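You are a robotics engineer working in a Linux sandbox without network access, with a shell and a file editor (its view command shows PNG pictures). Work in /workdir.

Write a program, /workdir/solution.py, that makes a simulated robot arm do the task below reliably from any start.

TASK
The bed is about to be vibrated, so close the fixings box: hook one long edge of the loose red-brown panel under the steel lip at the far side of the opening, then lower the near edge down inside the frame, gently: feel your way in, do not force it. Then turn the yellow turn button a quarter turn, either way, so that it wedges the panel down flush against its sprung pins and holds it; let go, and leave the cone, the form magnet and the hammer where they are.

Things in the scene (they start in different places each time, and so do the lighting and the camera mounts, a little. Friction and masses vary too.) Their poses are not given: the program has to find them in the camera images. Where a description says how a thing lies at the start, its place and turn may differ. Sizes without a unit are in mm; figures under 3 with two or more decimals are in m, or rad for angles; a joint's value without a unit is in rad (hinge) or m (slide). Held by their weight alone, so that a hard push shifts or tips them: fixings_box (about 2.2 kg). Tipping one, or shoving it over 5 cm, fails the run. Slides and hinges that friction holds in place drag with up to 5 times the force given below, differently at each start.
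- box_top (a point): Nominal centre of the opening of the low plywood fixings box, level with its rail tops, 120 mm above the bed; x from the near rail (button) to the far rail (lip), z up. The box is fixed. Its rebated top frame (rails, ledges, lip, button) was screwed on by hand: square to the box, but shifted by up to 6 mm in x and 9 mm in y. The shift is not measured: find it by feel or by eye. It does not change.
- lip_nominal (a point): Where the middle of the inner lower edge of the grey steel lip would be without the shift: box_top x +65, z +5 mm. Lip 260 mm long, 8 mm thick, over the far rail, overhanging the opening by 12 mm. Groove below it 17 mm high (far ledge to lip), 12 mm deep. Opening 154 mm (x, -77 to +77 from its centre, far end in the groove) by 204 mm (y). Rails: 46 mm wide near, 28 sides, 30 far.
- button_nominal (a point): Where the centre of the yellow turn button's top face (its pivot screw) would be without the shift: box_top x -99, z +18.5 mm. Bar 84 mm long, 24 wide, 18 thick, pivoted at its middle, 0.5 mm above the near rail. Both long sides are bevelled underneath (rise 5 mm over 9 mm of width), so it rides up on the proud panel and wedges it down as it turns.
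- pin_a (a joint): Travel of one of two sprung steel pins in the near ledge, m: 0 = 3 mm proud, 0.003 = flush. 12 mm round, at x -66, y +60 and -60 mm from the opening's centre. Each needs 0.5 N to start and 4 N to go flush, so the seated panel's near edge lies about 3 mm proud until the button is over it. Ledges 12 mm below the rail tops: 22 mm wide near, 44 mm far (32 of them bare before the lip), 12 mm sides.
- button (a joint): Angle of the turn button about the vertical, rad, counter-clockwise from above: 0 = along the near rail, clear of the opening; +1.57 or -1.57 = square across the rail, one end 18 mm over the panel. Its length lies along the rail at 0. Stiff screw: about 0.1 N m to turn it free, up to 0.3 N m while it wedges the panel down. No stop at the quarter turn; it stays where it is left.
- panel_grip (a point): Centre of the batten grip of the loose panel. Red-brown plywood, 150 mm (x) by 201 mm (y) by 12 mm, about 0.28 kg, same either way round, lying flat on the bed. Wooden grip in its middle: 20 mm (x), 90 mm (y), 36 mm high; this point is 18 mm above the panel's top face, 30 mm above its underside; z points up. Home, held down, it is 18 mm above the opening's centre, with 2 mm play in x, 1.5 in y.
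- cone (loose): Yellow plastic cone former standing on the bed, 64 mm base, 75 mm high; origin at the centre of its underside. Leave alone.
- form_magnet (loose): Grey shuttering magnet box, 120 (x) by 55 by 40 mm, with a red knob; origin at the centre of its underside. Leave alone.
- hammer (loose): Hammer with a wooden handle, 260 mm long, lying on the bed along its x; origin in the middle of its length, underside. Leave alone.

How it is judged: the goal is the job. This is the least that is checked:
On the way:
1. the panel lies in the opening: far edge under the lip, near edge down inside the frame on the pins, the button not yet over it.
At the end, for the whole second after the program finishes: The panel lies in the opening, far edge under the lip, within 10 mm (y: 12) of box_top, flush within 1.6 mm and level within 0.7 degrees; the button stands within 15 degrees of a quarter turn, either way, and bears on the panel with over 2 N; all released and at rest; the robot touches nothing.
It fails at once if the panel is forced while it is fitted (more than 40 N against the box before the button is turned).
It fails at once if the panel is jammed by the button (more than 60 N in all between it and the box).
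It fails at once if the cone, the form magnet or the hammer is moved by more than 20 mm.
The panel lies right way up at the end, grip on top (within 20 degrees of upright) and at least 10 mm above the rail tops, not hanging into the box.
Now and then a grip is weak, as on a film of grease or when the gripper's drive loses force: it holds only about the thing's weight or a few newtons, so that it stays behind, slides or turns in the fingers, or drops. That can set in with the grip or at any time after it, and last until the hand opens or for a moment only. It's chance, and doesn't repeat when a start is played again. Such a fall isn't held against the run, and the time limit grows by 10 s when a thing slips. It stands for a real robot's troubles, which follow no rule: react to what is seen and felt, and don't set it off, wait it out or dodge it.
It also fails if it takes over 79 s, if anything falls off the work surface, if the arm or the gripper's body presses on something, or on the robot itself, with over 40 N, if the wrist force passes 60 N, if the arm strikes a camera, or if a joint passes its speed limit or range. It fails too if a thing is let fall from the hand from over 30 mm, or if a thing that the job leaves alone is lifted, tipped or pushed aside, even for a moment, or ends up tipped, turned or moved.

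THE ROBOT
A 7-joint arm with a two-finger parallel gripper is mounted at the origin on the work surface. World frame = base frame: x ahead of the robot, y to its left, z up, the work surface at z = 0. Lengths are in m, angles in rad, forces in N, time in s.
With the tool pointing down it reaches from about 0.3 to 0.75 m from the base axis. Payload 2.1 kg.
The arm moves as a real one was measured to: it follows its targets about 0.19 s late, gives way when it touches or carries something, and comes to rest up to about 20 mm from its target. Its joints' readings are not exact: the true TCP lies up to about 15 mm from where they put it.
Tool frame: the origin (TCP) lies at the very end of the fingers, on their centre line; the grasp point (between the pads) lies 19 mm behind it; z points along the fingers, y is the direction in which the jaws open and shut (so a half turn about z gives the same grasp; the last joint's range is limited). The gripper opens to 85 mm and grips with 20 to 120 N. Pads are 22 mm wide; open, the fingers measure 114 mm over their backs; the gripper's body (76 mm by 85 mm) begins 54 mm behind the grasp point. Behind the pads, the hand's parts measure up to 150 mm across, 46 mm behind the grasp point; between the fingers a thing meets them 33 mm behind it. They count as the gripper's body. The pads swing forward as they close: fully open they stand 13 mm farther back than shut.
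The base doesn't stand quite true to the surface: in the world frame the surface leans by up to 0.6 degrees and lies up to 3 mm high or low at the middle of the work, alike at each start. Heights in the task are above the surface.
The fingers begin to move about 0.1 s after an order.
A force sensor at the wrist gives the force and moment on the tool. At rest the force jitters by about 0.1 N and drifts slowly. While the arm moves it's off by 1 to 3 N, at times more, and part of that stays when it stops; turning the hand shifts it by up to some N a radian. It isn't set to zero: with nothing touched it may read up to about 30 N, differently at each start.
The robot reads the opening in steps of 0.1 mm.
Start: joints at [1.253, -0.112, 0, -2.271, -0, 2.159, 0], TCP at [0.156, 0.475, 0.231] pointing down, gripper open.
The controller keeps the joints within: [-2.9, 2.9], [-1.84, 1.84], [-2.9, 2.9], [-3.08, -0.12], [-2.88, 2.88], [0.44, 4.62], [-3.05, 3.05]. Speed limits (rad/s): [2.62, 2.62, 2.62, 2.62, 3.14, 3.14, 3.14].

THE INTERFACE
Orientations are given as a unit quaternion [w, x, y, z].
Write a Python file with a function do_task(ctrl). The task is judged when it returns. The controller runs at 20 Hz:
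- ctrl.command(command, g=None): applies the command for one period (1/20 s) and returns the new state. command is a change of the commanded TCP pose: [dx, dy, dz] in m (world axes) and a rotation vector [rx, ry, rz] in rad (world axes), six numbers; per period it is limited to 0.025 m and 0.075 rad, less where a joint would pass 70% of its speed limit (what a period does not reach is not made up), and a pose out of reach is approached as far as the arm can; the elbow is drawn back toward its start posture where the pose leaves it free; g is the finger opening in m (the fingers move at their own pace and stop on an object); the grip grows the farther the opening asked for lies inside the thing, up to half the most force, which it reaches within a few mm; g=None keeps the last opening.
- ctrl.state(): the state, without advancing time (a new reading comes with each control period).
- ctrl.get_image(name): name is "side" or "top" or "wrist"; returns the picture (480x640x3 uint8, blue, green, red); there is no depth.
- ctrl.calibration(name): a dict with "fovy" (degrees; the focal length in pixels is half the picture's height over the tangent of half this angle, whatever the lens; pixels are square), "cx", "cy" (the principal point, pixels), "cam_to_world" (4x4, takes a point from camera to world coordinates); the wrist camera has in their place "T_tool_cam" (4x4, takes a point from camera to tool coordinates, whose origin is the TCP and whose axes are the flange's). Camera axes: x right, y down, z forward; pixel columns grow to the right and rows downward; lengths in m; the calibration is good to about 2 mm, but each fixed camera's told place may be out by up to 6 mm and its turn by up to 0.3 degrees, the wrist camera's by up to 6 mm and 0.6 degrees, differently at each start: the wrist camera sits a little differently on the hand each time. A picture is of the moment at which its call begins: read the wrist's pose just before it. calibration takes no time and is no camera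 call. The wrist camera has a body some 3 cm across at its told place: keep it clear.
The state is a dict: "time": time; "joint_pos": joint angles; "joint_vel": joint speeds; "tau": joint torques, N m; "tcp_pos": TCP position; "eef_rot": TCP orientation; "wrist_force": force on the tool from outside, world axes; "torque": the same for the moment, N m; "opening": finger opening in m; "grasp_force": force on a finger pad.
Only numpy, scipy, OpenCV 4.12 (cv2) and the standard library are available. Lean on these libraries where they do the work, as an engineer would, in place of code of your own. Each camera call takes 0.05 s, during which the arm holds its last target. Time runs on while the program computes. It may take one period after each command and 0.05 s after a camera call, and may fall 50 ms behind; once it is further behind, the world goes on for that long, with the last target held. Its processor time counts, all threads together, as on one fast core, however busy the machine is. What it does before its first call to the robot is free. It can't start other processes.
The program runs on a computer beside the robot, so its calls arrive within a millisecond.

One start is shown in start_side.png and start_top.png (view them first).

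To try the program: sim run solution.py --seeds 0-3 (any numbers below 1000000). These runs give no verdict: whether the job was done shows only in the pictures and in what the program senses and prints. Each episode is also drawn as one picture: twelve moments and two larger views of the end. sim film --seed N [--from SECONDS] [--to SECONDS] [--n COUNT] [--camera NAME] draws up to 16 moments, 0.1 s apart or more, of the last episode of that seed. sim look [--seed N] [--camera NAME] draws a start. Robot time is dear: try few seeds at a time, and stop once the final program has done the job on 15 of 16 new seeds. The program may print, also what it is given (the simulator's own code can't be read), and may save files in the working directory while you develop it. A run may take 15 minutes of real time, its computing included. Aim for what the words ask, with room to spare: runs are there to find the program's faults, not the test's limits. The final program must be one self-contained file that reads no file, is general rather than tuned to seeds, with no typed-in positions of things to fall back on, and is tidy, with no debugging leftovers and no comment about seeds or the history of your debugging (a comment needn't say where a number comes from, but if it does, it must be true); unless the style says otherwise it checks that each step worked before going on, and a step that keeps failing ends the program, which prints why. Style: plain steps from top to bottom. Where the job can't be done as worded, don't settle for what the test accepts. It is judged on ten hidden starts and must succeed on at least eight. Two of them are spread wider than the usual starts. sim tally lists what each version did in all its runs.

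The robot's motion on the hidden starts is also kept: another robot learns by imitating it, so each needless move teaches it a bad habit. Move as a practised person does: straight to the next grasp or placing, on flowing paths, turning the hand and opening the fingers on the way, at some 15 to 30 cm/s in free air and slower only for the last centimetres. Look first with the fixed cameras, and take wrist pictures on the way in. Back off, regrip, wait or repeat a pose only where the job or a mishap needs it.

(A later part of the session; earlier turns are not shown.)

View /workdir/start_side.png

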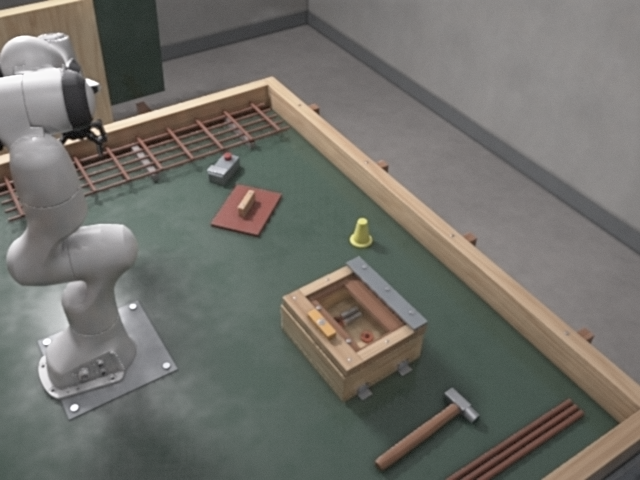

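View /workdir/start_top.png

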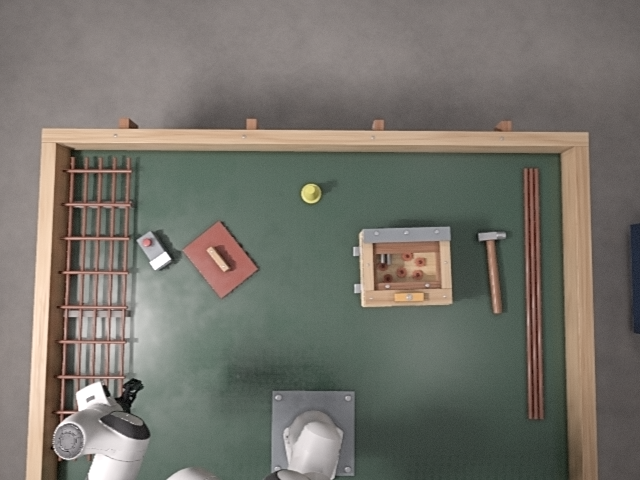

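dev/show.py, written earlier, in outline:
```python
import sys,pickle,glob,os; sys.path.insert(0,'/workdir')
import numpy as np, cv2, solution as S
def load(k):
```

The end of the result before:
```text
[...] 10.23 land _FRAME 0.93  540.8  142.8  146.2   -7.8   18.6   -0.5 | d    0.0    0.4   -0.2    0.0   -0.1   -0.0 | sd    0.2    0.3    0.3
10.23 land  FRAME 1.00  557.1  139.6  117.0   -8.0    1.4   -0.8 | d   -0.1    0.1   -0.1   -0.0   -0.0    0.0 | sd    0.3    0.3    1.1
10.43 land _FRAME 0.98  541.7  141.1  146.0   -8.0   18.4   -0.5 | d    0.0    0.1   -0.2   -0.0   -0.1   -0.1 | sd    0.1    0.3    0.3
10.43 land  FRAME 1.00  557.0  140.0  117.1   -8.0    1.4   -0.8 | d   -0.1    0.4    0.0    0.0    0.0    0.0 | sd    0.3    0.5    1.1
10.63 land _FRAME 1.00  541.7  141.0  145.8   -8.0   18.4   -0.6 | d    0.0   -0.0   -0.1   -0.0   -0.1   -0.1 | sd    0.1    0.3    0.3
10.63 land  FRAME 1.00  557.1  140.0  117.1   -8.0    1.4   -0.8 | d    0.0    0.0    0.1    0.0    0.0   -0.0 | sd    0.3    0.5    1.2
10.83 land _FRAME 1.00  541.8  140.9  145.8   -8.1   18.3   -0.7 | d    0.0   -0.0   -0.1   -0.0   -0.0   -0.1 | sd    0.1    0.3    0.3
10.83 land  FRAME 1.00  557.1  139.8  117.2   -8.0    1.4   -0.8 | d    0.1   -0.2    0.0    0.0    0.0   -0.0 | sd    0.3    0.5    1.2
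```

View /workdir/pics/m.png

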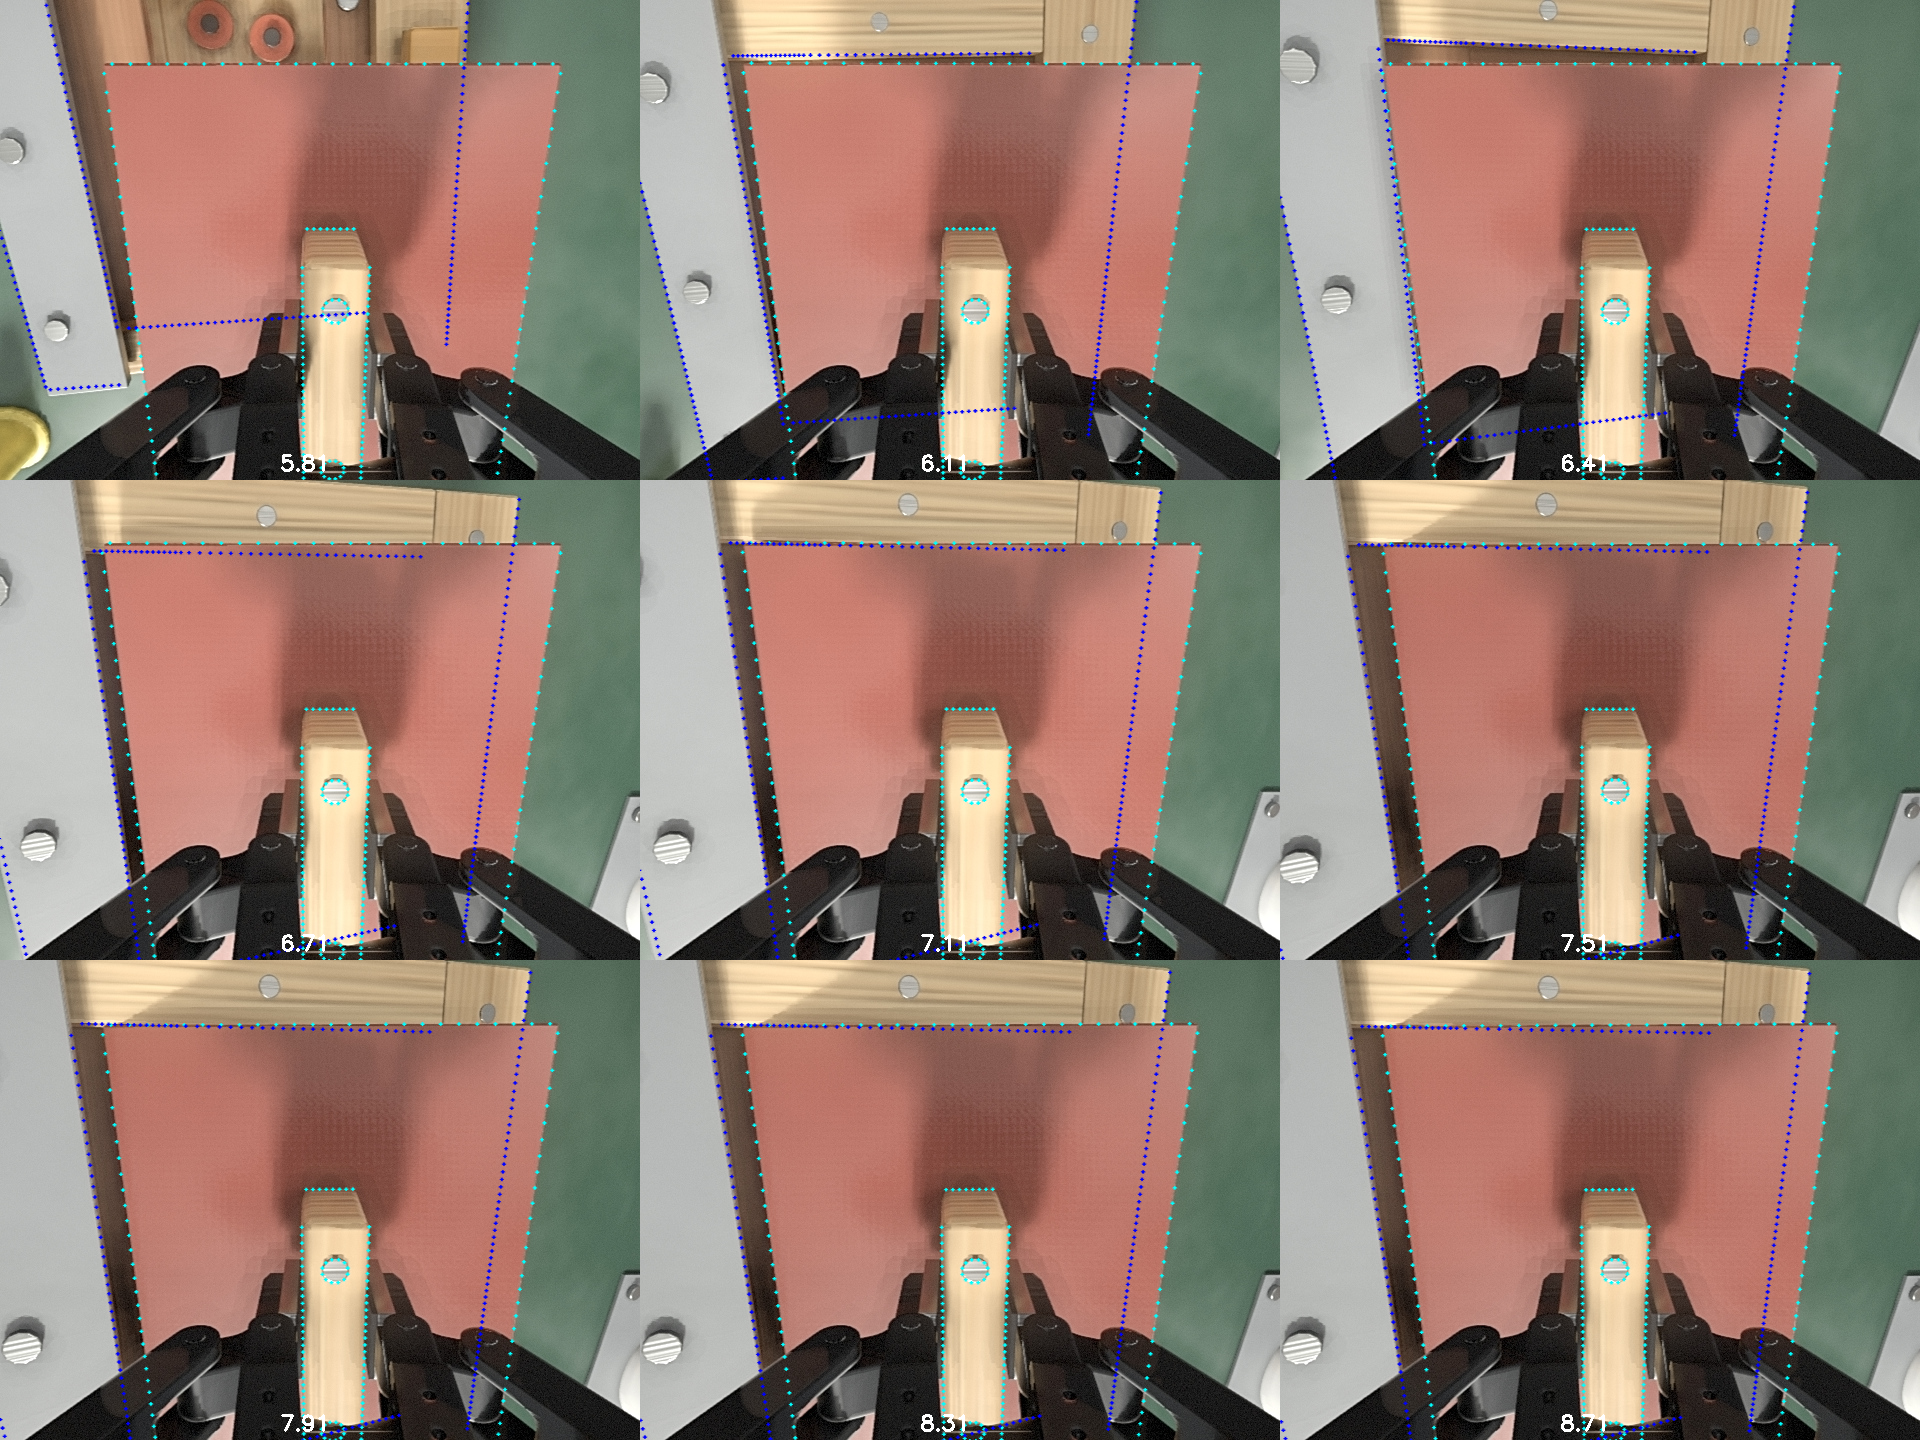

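```bash
cd /workdir; python3 dev/show.py 3295351397 f 5.3 7.6;  python3 dev/show.py 3295351397 i 5.5 10 4
cat > dev/replay.py <<'E'
from show import *
for name in sorted(glob.glob('/workdir/data/run_*'),key=os.path.getmtime)[5:]:
    try: L=pickle.load(open(name,'rb'))
    except Exception: continue
    X=[x for x in L['fits'] if x['o']=='FRAME' and x['ph']]
    st=[s for s in L['steps'] if s['ph'] in('hook_and_lower','land_on_ledge') and s['load'][2]>2.5]
    if not st or not X: continue
    s=st[min(6,len(st)-1)]; e=lambda F:S.describe(S.inv(F)@s['panel']@S.FAR_EDGE)[[0,1,2]]
    bed=[x for x in L['fits'] if x['ph']=='pick_up_panel'][3]['r'][0]
    row=name[-14:-4]+' was '+f(e(s['frame']))+' tilt '+f(S.describe(s['frame'])[4:])
    for mode in (0,1):
        F=S.pose(*S.describe(X[0]['guess'])[:4]); 
        if mode: F=S.shifted(F,np.r_[0,0,0,np.cross((0,0,1),bed[:3,2])]); row+=' bed '+f(S.describe(F)[4:])
        cov=S.spread((7,7,5),(.01,.01,1))
        for x in X:
            img,cal,cam,t=L['imgs'][x['i']]
            if t>s['t']: break
            v=S.View(img if img.ndim==3 else cv2.imdecode(img,1),cal,cam); v.mask_hand(cam@S.inv(cal['T_tool_cam']),0)
            T,c,sh=v.locate(S.FRAME,F,cov+S.spread(.8,(.01,.01,.1)),x['behind'])
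            if sh>.6: F,cov=T,c
        row+=' | '+f(e(F))+' %.2f'%sh
    print(row)
E
python3 dev/replay.py
```

View /workdir/pics/m.png

```text
 5.33 pick  PANEL 0.99  675.3 -199.0   11.4  -68.1   -0.8   -0.6 | d   -0.1   -0.1   -0.1   -0.0    0.0    0.0 | sd    0.1    0.1    0.4
 5.78 pick  PANEL 0.99  675.9 -200.0   11.8  -68.1   -0.9   -0.6 | d    1.2    0.1    0.4    0.0   -0.1   -0.0 | sd    0.2    0.1    0.5
 6.08 carr  PANEL 1.00  677.0 -201.3   17.7  -68.2   -1.3   -0.5 | d   -0.0   -0.0    0.0   -0.0   -0.0    0.0 | sd    0.1    0.1    0.3
 6.38 carr  PANEL 0.99  675.1 -199.5   81.2  -68.3   -0.9   -0.7 | d   -0.0    0.1   -0.0    0.0    0.0    0.0 | sd    0.1    0.1    0.3
 6.58 carr  PANEL 1.00  674.9 -198.6  151.4  -68.3   -1.0    0.1 | d    0.0    0.1   -0.0   -0.0    0.0   -0.0 | sd    0.1    0.1    0.3
 6.78 carr  PANEL 1.00  668.4 -193.7  188.4  -67.5   -0.5   -0.5 | d   -0.0   -0.0   -0.0    0.0    0.0   -0.0 | sd    0.1    0.1    0.3
 6.98 carr  PANEL 0.80  665.0 -171.6  204.4  -64.2    0.0   -1.0 | d   -0.0   -2.2   -0.0   -0.0    0.0   -0.2 | sd    0.1    0.1    0.3
 7.18 carr  PANEL 0.81  651.5 -127.7  208.4  -56.2    1.4   -1.5 | d   -0.0   -0.0   -0.0   -0.0    0.0   -0.1 | sd    0.1    0.1    0.3
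 7.38 carr  PANEL 0.84  623.0  -75.9  202.9  -47.8    3.6   -2.6 | d    0.1    0.1   -0.1   -0.1    0.0   -0.1 | sd    0.1    0.1    0.3
 7.58 carr  PANEL 0.80  602.8  -31.0  201.4  -39.3    4.5   -2.3 | d    0.0   -0.1   -0.1    0.0    0.0   -0.1 | sd    0.1    0.1    0.3
2523402185 was   72.7    1.1   -9.7 tilt    1.4   -0.5 |   74.3    0.6  -15.2 1.00 bed   -0.0   -0.4 |   74.1    0.7  -14.7 1.00
2525109159 was   64.3   -1.7   -9.8 tilt    0.5   -0.1 |   64.6   -1.9  -12.8 0.97 bed   -0.2   -0.9 |   64.4   -1.7  -11.5 0.97
2542866535 was   58.7    1.2   -9.4 tilt    1.1   -0.2 |   59.3    0.9  -14.1 0.88 bed    0.8   -1.2 |   58.6    1.4   -9.3 0.92
2544899200 was   72.5    2.3   -9.1 tilt    1.0   -0.4 |   73.7    2.0  -13.4 0.98 bed    0.6   -0.9 |   73.0    2.3  -10.6 0.97
2643157184 was   55.2    2.0   -6.0 tilt    2.4   -1.2 |   56.0    1.3  -14.0 0.96 bed    0.2   -1.2 |   55.7    1.5  -12.1 0.90
2672554484 was   56.8    1.5   -9.6 tilt    1.6   -1.1 |   57.5    1.0  -16.1 0.94 bed   -0.4   -0.8 |   57.2    1.1  -15.6 0.94
2811775361 was   60.0    1.1   -9.3 tilt    2.3    0.3 |   60.3    0.9  -15.1 0.94 bed   -0.1   -0.3 |   60.2    1.0  -14.5 0.94
2846096909 was   65.5    1.8   -9.3 tilt    1.3   -0.0 |   65.9    1.5  -13.6 0.97 bed   -0.2   -0.6 |   65.7    1.6  -13.2 0.97
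2876848433 was   48.4    6.1   -4.2 tilt    2.2    0.1 |   49.1    5.7   -9.3 0.87 bed   -0.6   -0.9 |   49.2    5.8   -9.2 0.85
2909414400 was   73.2    1.8  -10.7 tilt    0.0   -0.4 |   73.6    1.6  -11.2 0.77 bed   -0.0   -0.8 |   73.4    2.0  -10.1 0.74
3253007706 was   72.9   -0.8  -10.2 tilt    1.9   -1.1 |   74.5   -1.5  -16.6 1.00 bed   -0.3   -0.9 |   74.3   -1.2  -16.2 1.00
3254150786 was   74.1    1.2  -10.4 tilt    1.0   -1.1 |   73.6    0.7  -15.8 0.64 bed    0.7   -1.0 |   73.5    1.2  -11.8 0.64
3288552563 was   73.0    2.2  -10.4 tilt    1.3   -1.2 |   74.5    1.6  -15.3 0.98 bed   -0.5   -0.4 |   74.5    1.6  -15.9 1.00
3295351397 was   50.2    1.5   -4.7 tilt    1.4   -0.8 |   50.9    1.1  -10.2 0.95 bed    0.1   -1.0 |   50.5    1.0   -7.7 1.00
3297164790 was   51.0   -0.9   -1.7 tilt    4.4   -1.4 |   52.1   -2.1  -16.8 1.00 bed    0.1   -0.2 |   52.2   -2.0  -16.1 1.00
3310759871 was   75.3   -0.0  -12.0 tilt   -1.5   -0.9 |   78.0    0.8   -5.6 0.00 bed    0.9   -0.9 |   76.4    1.0   -2.3 0.00
```

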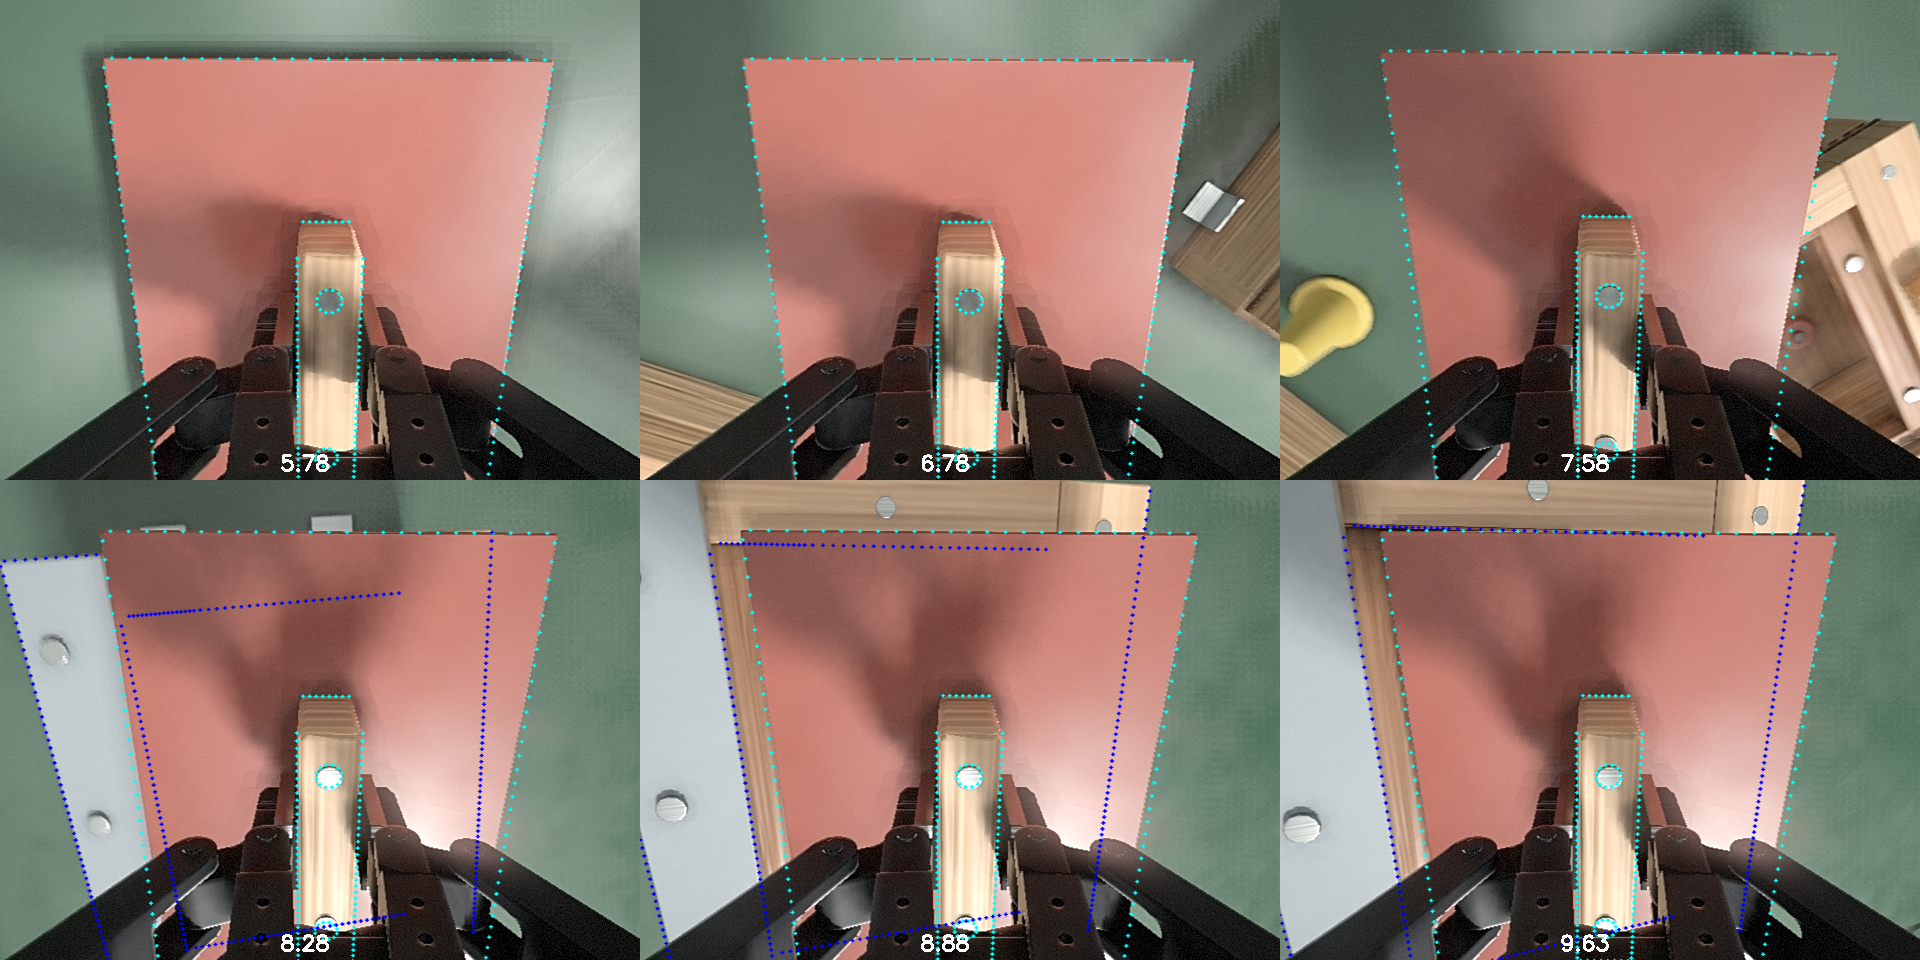

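```bash
cd /workdir; python3 dev/show.py 3310759871 f 7 14 | grep -v "PANEL\|_FRAME";python3 dev/show.py 3310759871 s 8.8 11.7 3 | cut -c1-135;  python3 dev/show.py 3310759871 i 7.6 12 3
```

View /workdir/pics/m.png

```text
 7.88 carr  FRAME 0.53  556.4  301.1  131.2   12.8   -0.1   -0.0 | d    6.6   -0.1    5.4    0.1   -0.1   -0.0 | sd    2.4    1.5    4.0
 8.03 carr  FRAME 0.65  558.4  303.3  128.0   13.5   -0.0   -0.3 | d    9.1    1.5    2.2    0.8   -0.0   -0.3 | sd    2.2    1.0    4.8
 8.18 carr  FRAME 0.86  559.5  302.5  127.0   13.7   -0.2   -0.2 | d    0.8   -1.0   -1.0    0.2   -0.2    0.0 | sd    0.9    0.5    1.8
 8.32 land  FRAME 0.72  560.3  301.6  126.8   13.7   -0.2   -0.3 | d    0.6   -1.0   -0.3   -0.0    0.0   -0.0 | sd    0.8    0.4    1.7
 8.47 land  FRAME 0.59  559.5  301.3  125.5   13.5   -0.6   -0.2 | d   -0.9   -0.1   -1.2   -0.2   -0.4    0.0 | sd    0.7    0.5    1.8
 8.62 land  FRAME 1.00  558.1  300.9  126.2   13.7   -1.2    0.0 | d   -2.3   -0.2   -0.5    0.1   -1.0    0.3 | sd    0.5    0.5    1.7
 8.78 land  FRAME 0.83  558.3  301.2  125.8   13.7   -1.2   -0.0 | d    0.2    0.2   -0.4   -0.1   -0.1   -0.0 | sd    0.5    0.5    1.7
 8.97 land  FRAME 0.97  558.4  301.4  125.9   13.7   -1.2   -0.1 | d    0.2    0.1    0.1   -0.0    0.0   -0.1 | sd    0.4    0.6    1.7
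 9.18 land  FRAME 1.00  558.1  301.3  125.8   13.6   -1.2   -0.1 | d   -0.3    0.0   -0.1   -0.0   -0.0   -0.0 | sd    0.4    0.6    1.8
 9.38 land  FRAME 0.77  558.7  301.7  126.2   13.6   -1.2   -0.1 | d    0.6    0.2    0.4   -0.0   -0.0   -0.0 | sd    0.4    0.4    1.8
 9.57 hook  FRAME 1.00  559.7  301.9  127.2   13.6   -1.2   -0.1 | d    1.0    0.0    0.9    0.1   -0.0   -0.0 | sd    0.5    0.4    1.7
 9.78 hook  FRAME 0.97  559.6  302.1  127.4   13.6   -1.2   -0.2 | d   -0.0    0.2    0.3   -0.0    0.0   -0.0 | sd    0.5    0.4    1.7
 9.97 hook  FRAME 0.90  559.9  301.9  127.5   13.6   -1.2   -0.2 | d    0.2   -0.3    0.1    0.0    0.0   -0.0 | sd    0.5    0.5    1.8
10.18 hook  FRAME 0.90  560.8  302.2  125.6   13.5   -1.3   -0.7 | d    1.0    0.1   -1.9   -0.1   -0.1   -0.6 | sd    0.7    0.9    1.5
10.38 hook  FRAME 0.76  561.0  302.3  125.3   13.5   -1.4   -0.9 | d    0.1    0.0   -0.4   -0.0   -0.0   -0.2 | sd    0.9    1.2    1.5
10.57 hook  FRAME 0.62  559.8  301.9  123.8   13.5   -1.1   -1.0 | d   -1.2   -0.0   -1.5    0.0    0.2   -0.1 | sd    0.9    1.5    1.3
10.78 hook  FRAME 0.68  561.7  303.2  121.7   13.6   -1.1   -0.9 | d    2.0    0.8   -2.1    0.1   -0.0    0.1 | sd    1.1    0.3    1.4
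10.97 hook  FRAME 0.68  564.0  305.3  119.4   13.8   -1.1   -0.9 | d    2.7    1.6   -2.3    0.2    0.1    0.0 | sd    1.2    0.3    1.5
11.18 hook  FRAME 0.76  566.0  306.0  122.2   13.8   -1.5   -0.9 | d    2.2    0.1    2.8    0.0   -0.5    0.0 | sd    0.9    0.2    0.8
11.38 hook  FRAME 0.67  565.8  306.4  122.2   13.8   -1.5   -0.9 | d   -0.1    0.4    0.0    0.0    0.0    0.0 | sd    1.0    0.3    0.6
11.57 hook  FRAME 0.10  565.8  306.4  122.2   13.8   -1.5   -0.9 | d   -0.0   -0.0   -0.0   -0.0    0.0   -0.0 | sd    1.1    0.8    0.9
12.47 turn  FRAME 0.51  565.8  306.4  123.6   14.0   -1.7   -1.2 | d   -0.0   -0.1    1.4    0.2   -0.2   -0.3 | sd    0.9    0.8    0.6
12.68 turn  FRAME 0.45  564.6  306.2  123.9   13.8   -2.0   -1.1 | d   -1.1    0.1    1.7    0.0   -0.4   -0.2 | sd    0.8    0.8    0.6
12.88 turn  FRAME 1.00  565.5  306.4  122.4   13.8   -1.6   -0.9 | d   -0.4    0.0    0.1   -0.0   -0.1    0.0 | sd    0.6    0.8    0.9
13.07 turn  FRAME 1.00  566.0  306.4  122.4   13.8   -1.6   -0.9 | d    0.5   -0.0    0.0    0.1    0.1   -0.0 | sd    0.4    1.2    1.2
13.07 turn BUTTON 0.75  470.3  283.2  138.3   13.5   -1.6   -0.9 | d    1.0   -0.0    0.1    0.5    0.0    0.0 | sd    0.2    0.5    0.5
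 8.82 land|  51.0    0.2    5.5    0.0   17.0   -0.1 |err    1.4    1.0   -5.4|F    0.8    1.8   -3.7  -0.10  -0.55   0.02| 18.9 61
 9.03 land|  52.8   -0.9    5.7    0.1   16.9   -0.1 |err    3.9    0.7   -1.5|F    0.3    0.1    0.3  -0.01  -0.01   0.00| 18.9 61
 9.22 land|  52.1   -2.2    1.9    0.1   17.2   -0.3 |err    3.0   -1.6    3.4|F    0.5   -0.2    0.7  -0.02  -0.02   0.01| 18.9 61
 9.43 land|  49.3   -1.7   -8.0    0.2   17.8   -0.5 |err    0.1   -1.3    3.3|F    0.6   -0.1    0.6   0.02  -0.02   0.01| 18.9 61
 9.62 hook|  50.1   -1.6  -14.8    0.1   17.5   -0.4 |err    0.8   -1.3   -0.1|F    0.1   -0.1    0.0   0.03  -0.02   0.01| 18.9 61
 9.82 hook|  52.5   -1.7  -15.0    0.1   17.1   -0.2 |err   -2.5   -1.5   -0.4|F    0.2    0.1    0.3   0.06   0.01   0.00| 18.9 61
10.03 hook|  60.2   -1.5  -12.8    0.0   16.4   -0.1 |err   -5.4   -1.7    0.2|F    0.1    0.1    0.3   0.02   0.06   0.00| 18.9 61
10.22 hook|  65.2   -0.5  -13.6    0.4   16.4    0.6 |err   -6.2   -1.0   -1.4|F   -1.8   -0.3    0.1  -0.10   0.64   0.11| 18.9 61
10.43 hook|  73.2   -0.1  -15.6    0.3   16.1    0.6 |err   -0.4   -0.3   -4.1|F   -2.0   -0.5   -0.6  -0.18   0.76   0.06| 18.9 61
10.62 hook|  75.3    1.6  -13.9    0.5   15.6    0.6 |err   -0.5    0.7   -2.7|F   -3.9   -0.8    0.4  -0.24   1.31   0.02| 18.9 61
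10.82 hook|  81.6    3.7  -12.2    0.4   11.8    0.9 |err    5.8    3.2   -2.2|F   -3.7   -1.5    2.3  -0.59   1.43   0.23| 18.9 61
11.03 hook|  77.8    1.9   -8.0    0.4    8.2    1.1 |err    6.9    3.7   -0.9|F   -0.3   -0.4   -0.1  -0.18   0.43   0.05| 18.9 61
11.22 hook|  76.1    1.0  -11.8    0.2    5.5    0.7 |err    5.0    2.7    1.4|F    0.7    0.0    0.7  -0.03   0.41   0.01| 18.9 61
11.43 hook|  75.1    0.4  -13.6    0.2    2.9    0.4 |err    2.8    1.6    0.6|F    1.0   -0.3    1.2  -0.03   0.27   0.04| 18.9 61
11.62 hook|  75.3   -0.0  -12.0    0.1    0.9    0.2 |err    1.0    0.7    1.9|F    1.4   -0.0    3.3   0.11   0.49   0.08| 18.9 62
```

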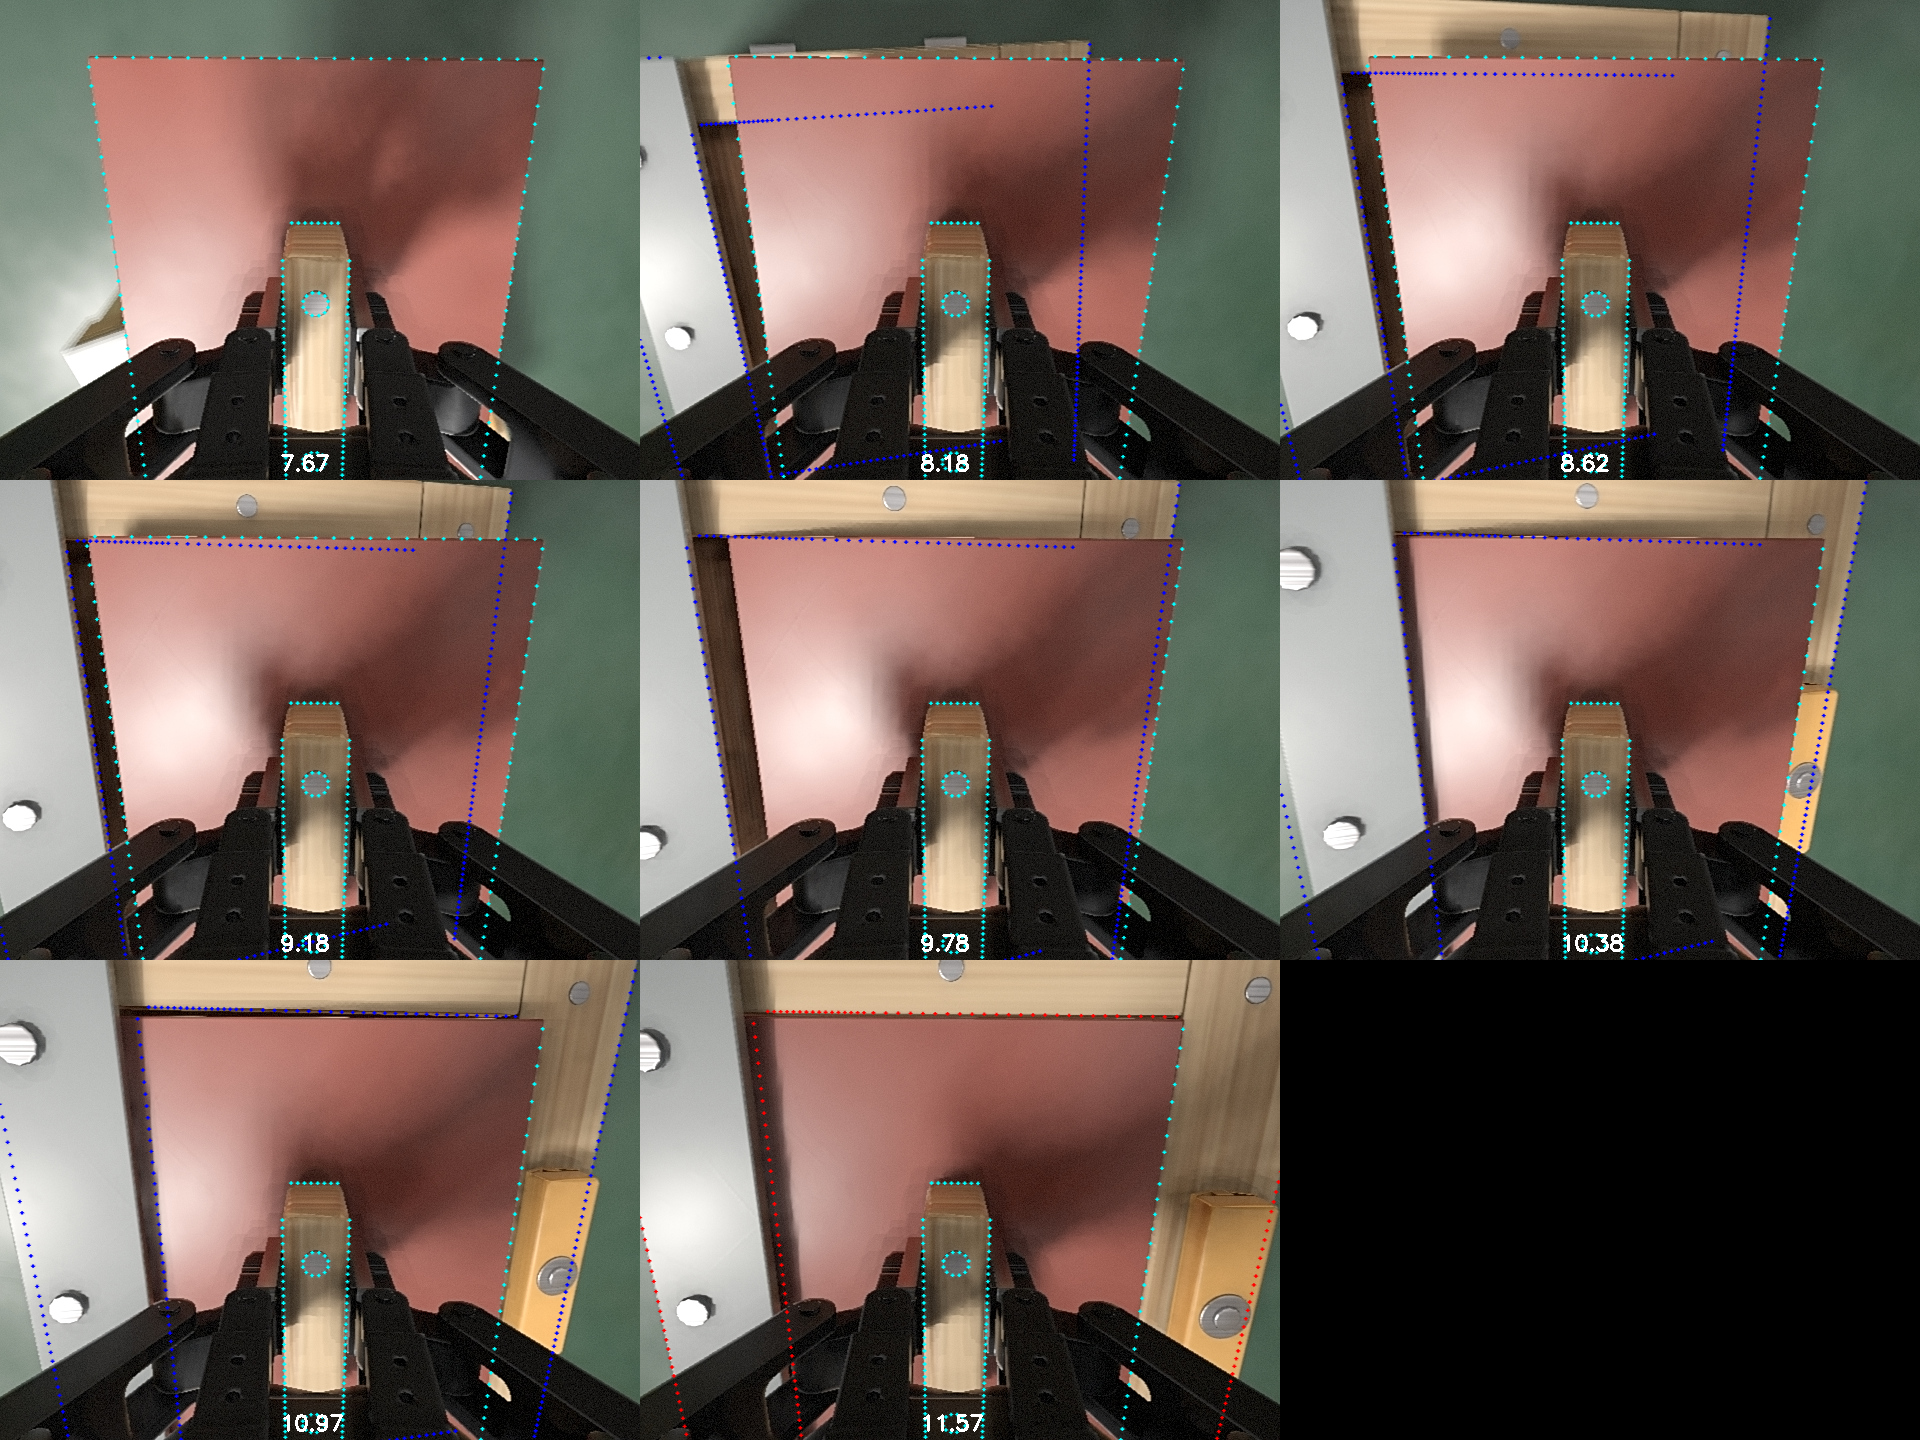

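```bash
cd /workdir; cat > dev/replay.py <<'E'
from show import *
from multiprocessing import Pool
def outline(zr,zl):
    G,W,P=S.GREY,S.WARM,S.PALE
    return S.Outline([((65,100,zl),(65,-100,zl),G,0,4),((107,-130,13),(107,130,13),G,0,4),((65,-130,13),(107,-130,13),G,0,4),((107,130,13),(65,130,13),G,0,4),((-123,130,zr),(-123,-130,zr),W,1,4),((63,-102,0),(30,-102,0),P,0,2),((30,-102,0),(-75,-102,0),P,0,4),((-75,102,0),(63,102,0),P,0,4)])
V=[(-1.5,5,.01),(0,5,.01),(0,5,.4),(0,7,.4),(0,5,.8)]
def one(name):
    try: L=pickle.load(open(name,'rb'))
    except Exception: return
    X=[x for x in L['fits'] if x['o']=='FRAME' and x['ph']]
    st=[s for s in L['steps'] if s['ph'] in('hook_and_lower',) and s['load'][2]>2.5] or [s for s in L['steps'] if s['ph']=='land_on_ledge' and s['load'][2]>2.5]
    if not st or not X: return
    s=st[min(2,len(st)-1)]; row=name[-14:-4]; z=[]
    for zr,zl,sr in V:
        O=outline(zr,zl); F=S.pose(*S.describe(X[0]['guess'])[:4]); cov=S.spread((7,7,5),(sr,.01,1))
        for x in X:
            img,cal,cam,t=L['imgs'][x['i']]
            if t>s['t']: break
            v=S.View(img if img.ndim==3 else cv2.imdecode(img,1),cal,cam); v.mask_hand(cam@S.inv(cal['T_tool_cam']),0)
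            b=list(x['behind']); e=S.describe(S.inv(F)@b[0][0]@S.FAR_EDGE)
            if e[0]>58 and e[2]<-3: b[0]=(b[0][0],S.block((-76,50),(-101.5,101.5),(0,-12)))
            T,c,sh=v.locate(O,F,cov+S.spread(.8,(.01,.01,.1)),b)
            if sh>.6: F,cov=T,c
        e=S.describe(S.inv(F)@s['panel']@S.FAR_EDGE); z.append(e[2])
        row+=' |'+f(e[1:3])+f(S.describe(F)[5:])+' %.2f'%sh
    return row,z
R=[r for r in Pool(4).map(one,sorted(glob.glob('/workdir/data/run_*'),key=os.path.getmtime)[5:]) if r]
for r in R: print(r[0])
Z=np.array([r[1] for r in R]); print(Z.mean(0),Z.std(0))
E
python3 dev/replay.py
```

```text
2523402185 |   0.7  -15.8  -0.0 0.91 |   0.8  -14.5  -0.0 0.92 |   1.0  -13.4  -0.6 0.92 |   1.0  -13.3  -0.4 0.92 |   1.0  -13.0  -0.7 0.92
2525109159 |  -0.1  -12.9  -0.0 0.92 |   0.1  -11.6  -0.0 0.98 |   0.2  -10.9  -0.4 0.96 |   0.0  -11.5   0.1 0.92 |   0.2  -10.2  -0.7 0.96
2542866535 |   1.4  -14.0  -0.0 0.84 |   1.4  -12.7  -0.0 0.82 |   1.6  -11.3  -0.6 0.83 |   1.6  -11.5  -0.4 0.83 |   1.8  -10.3  -1.1 0.85
2544899200 |   0.8  -14.9  -0.0 0.94 |   1.0  -13.6  -0.0 0.94 |  -0.1  -12.2  -0.7 1.00 |   1.0  -12.9  -0.2 0.94 |  -0.0  -11.0  -1.2 1.00
2643157184 |   1.0   -4.2  -0.0 0.69 |   1.1   -3.7  -0.0 0.78 |   0.3  -11.6  -1.0 0.91 |   0.2  -11.5  -1.0 1.00 |   0.5   -8.5  -2.6 0.97
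2672554484 |  -0.6  -17.1  -0.0 0.94 |  -0.5  -15.9  -0.0 0.94 |  -0.2  -13.2  -1.3 0.92 |  -0.2  -13.3  -1.1 0.94 |  -0.1  -12.1  -1.8 0.94
2811775361 |   1.3  -15.0  -0.0 0.88 |   1.4  -13.8  -0.0 0.91 |   1.5  -12.6  -0.5 0.87 |   1.6  -12.4  -0.5 0.87 |   1.6  -12.2  -0.7 0.87
2846096909 |   0.8  -13.8  -0.0 0.93 |   0.9  -12.6  -0.0 0.84 |   1.1  -11.4  -0.6 0.86 |   1.0  -11.8  -0.2 0.93 |   1.1  -10.7  -0.9 0.91
2876848433 |  -1.1  -16.2  -0.0 0.96 |  -1.0  -14.9  -0.0 0.94 |  -0.8  -14.0  -0.6 0.94 |  -0.9  -14.1  -0.4 0.93 |  -0.8  -13.5  -0.9 0.93
2909414400 |  -0.1  -11.8  -0.0 1.00 |  -0.0  -10.6  -0.0 0.94 |   0.1  -10.3  -0.1 0.97 |   0.1  -10.0  -0.1 0.94 |   0.2   -9.8  -0.4 0.94
3253007706 |  -0.8  -18.1  -0.0 1.00 |  -0.7  -16.8  -0.0 0.97 |  -0.4  -15.4  -0.7 0.90 |  -0.4  -15.2  -0.6 0.97 |  -0.3  -14.3  -1.3 0.94
3254150786 |   0.5  -15.7  -0.0 0.83 |   0.6  -14.3  -0.0 0.83 |   0.7  -13.4  -0.6 0.83 |   0.7  -13.2  -0.5 0.83 |   0.8  -12.7  -1.0 0.83
3288552563 |  -0.5  -16.4  -0.0 1.00 |  -0.4  -15.1  -0.0 1.00 |  -0.2  -13.7  -0.7 1.00 |  -0.2  -13.2  -0.7 0.97 |  -0.1  -12.1  -1.5 1.00
3295351397 |  -0.1  -12.3  -0.0 1.00 |  -0.0  -11.1  -0.0 1.00 |   0.2   -9.6  -0.8 1.00 |   0.1   -9.8  -0.5 1.00 |   0.3   -8.5  -1.3 1.00
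3297164790 |  -2.1  -17.0  -0.0 1.00 |  -2.0  -15.6  -0.0 1.00 |  -2.0  -15.3  -0.2 1.00 |  -1.9  -15.0  -0.3 1.00 |  -1.3   -9.2  -3.1 1.00
3310759871 |  -0.6  -13.4  -0.0 0.86 |  -0.5  -12.3  -0.0 0.86 |  -0.4  -11.6  -0.7 0.86 |  -0.3  -11.0  -0.8 0.81 |  -0.4  -11.5  -0.9 0.83
[-14.3 -13.1 -12.5 -12.5 -11.2] [ 3.1  3.   1.6  1.5  1.7]
```

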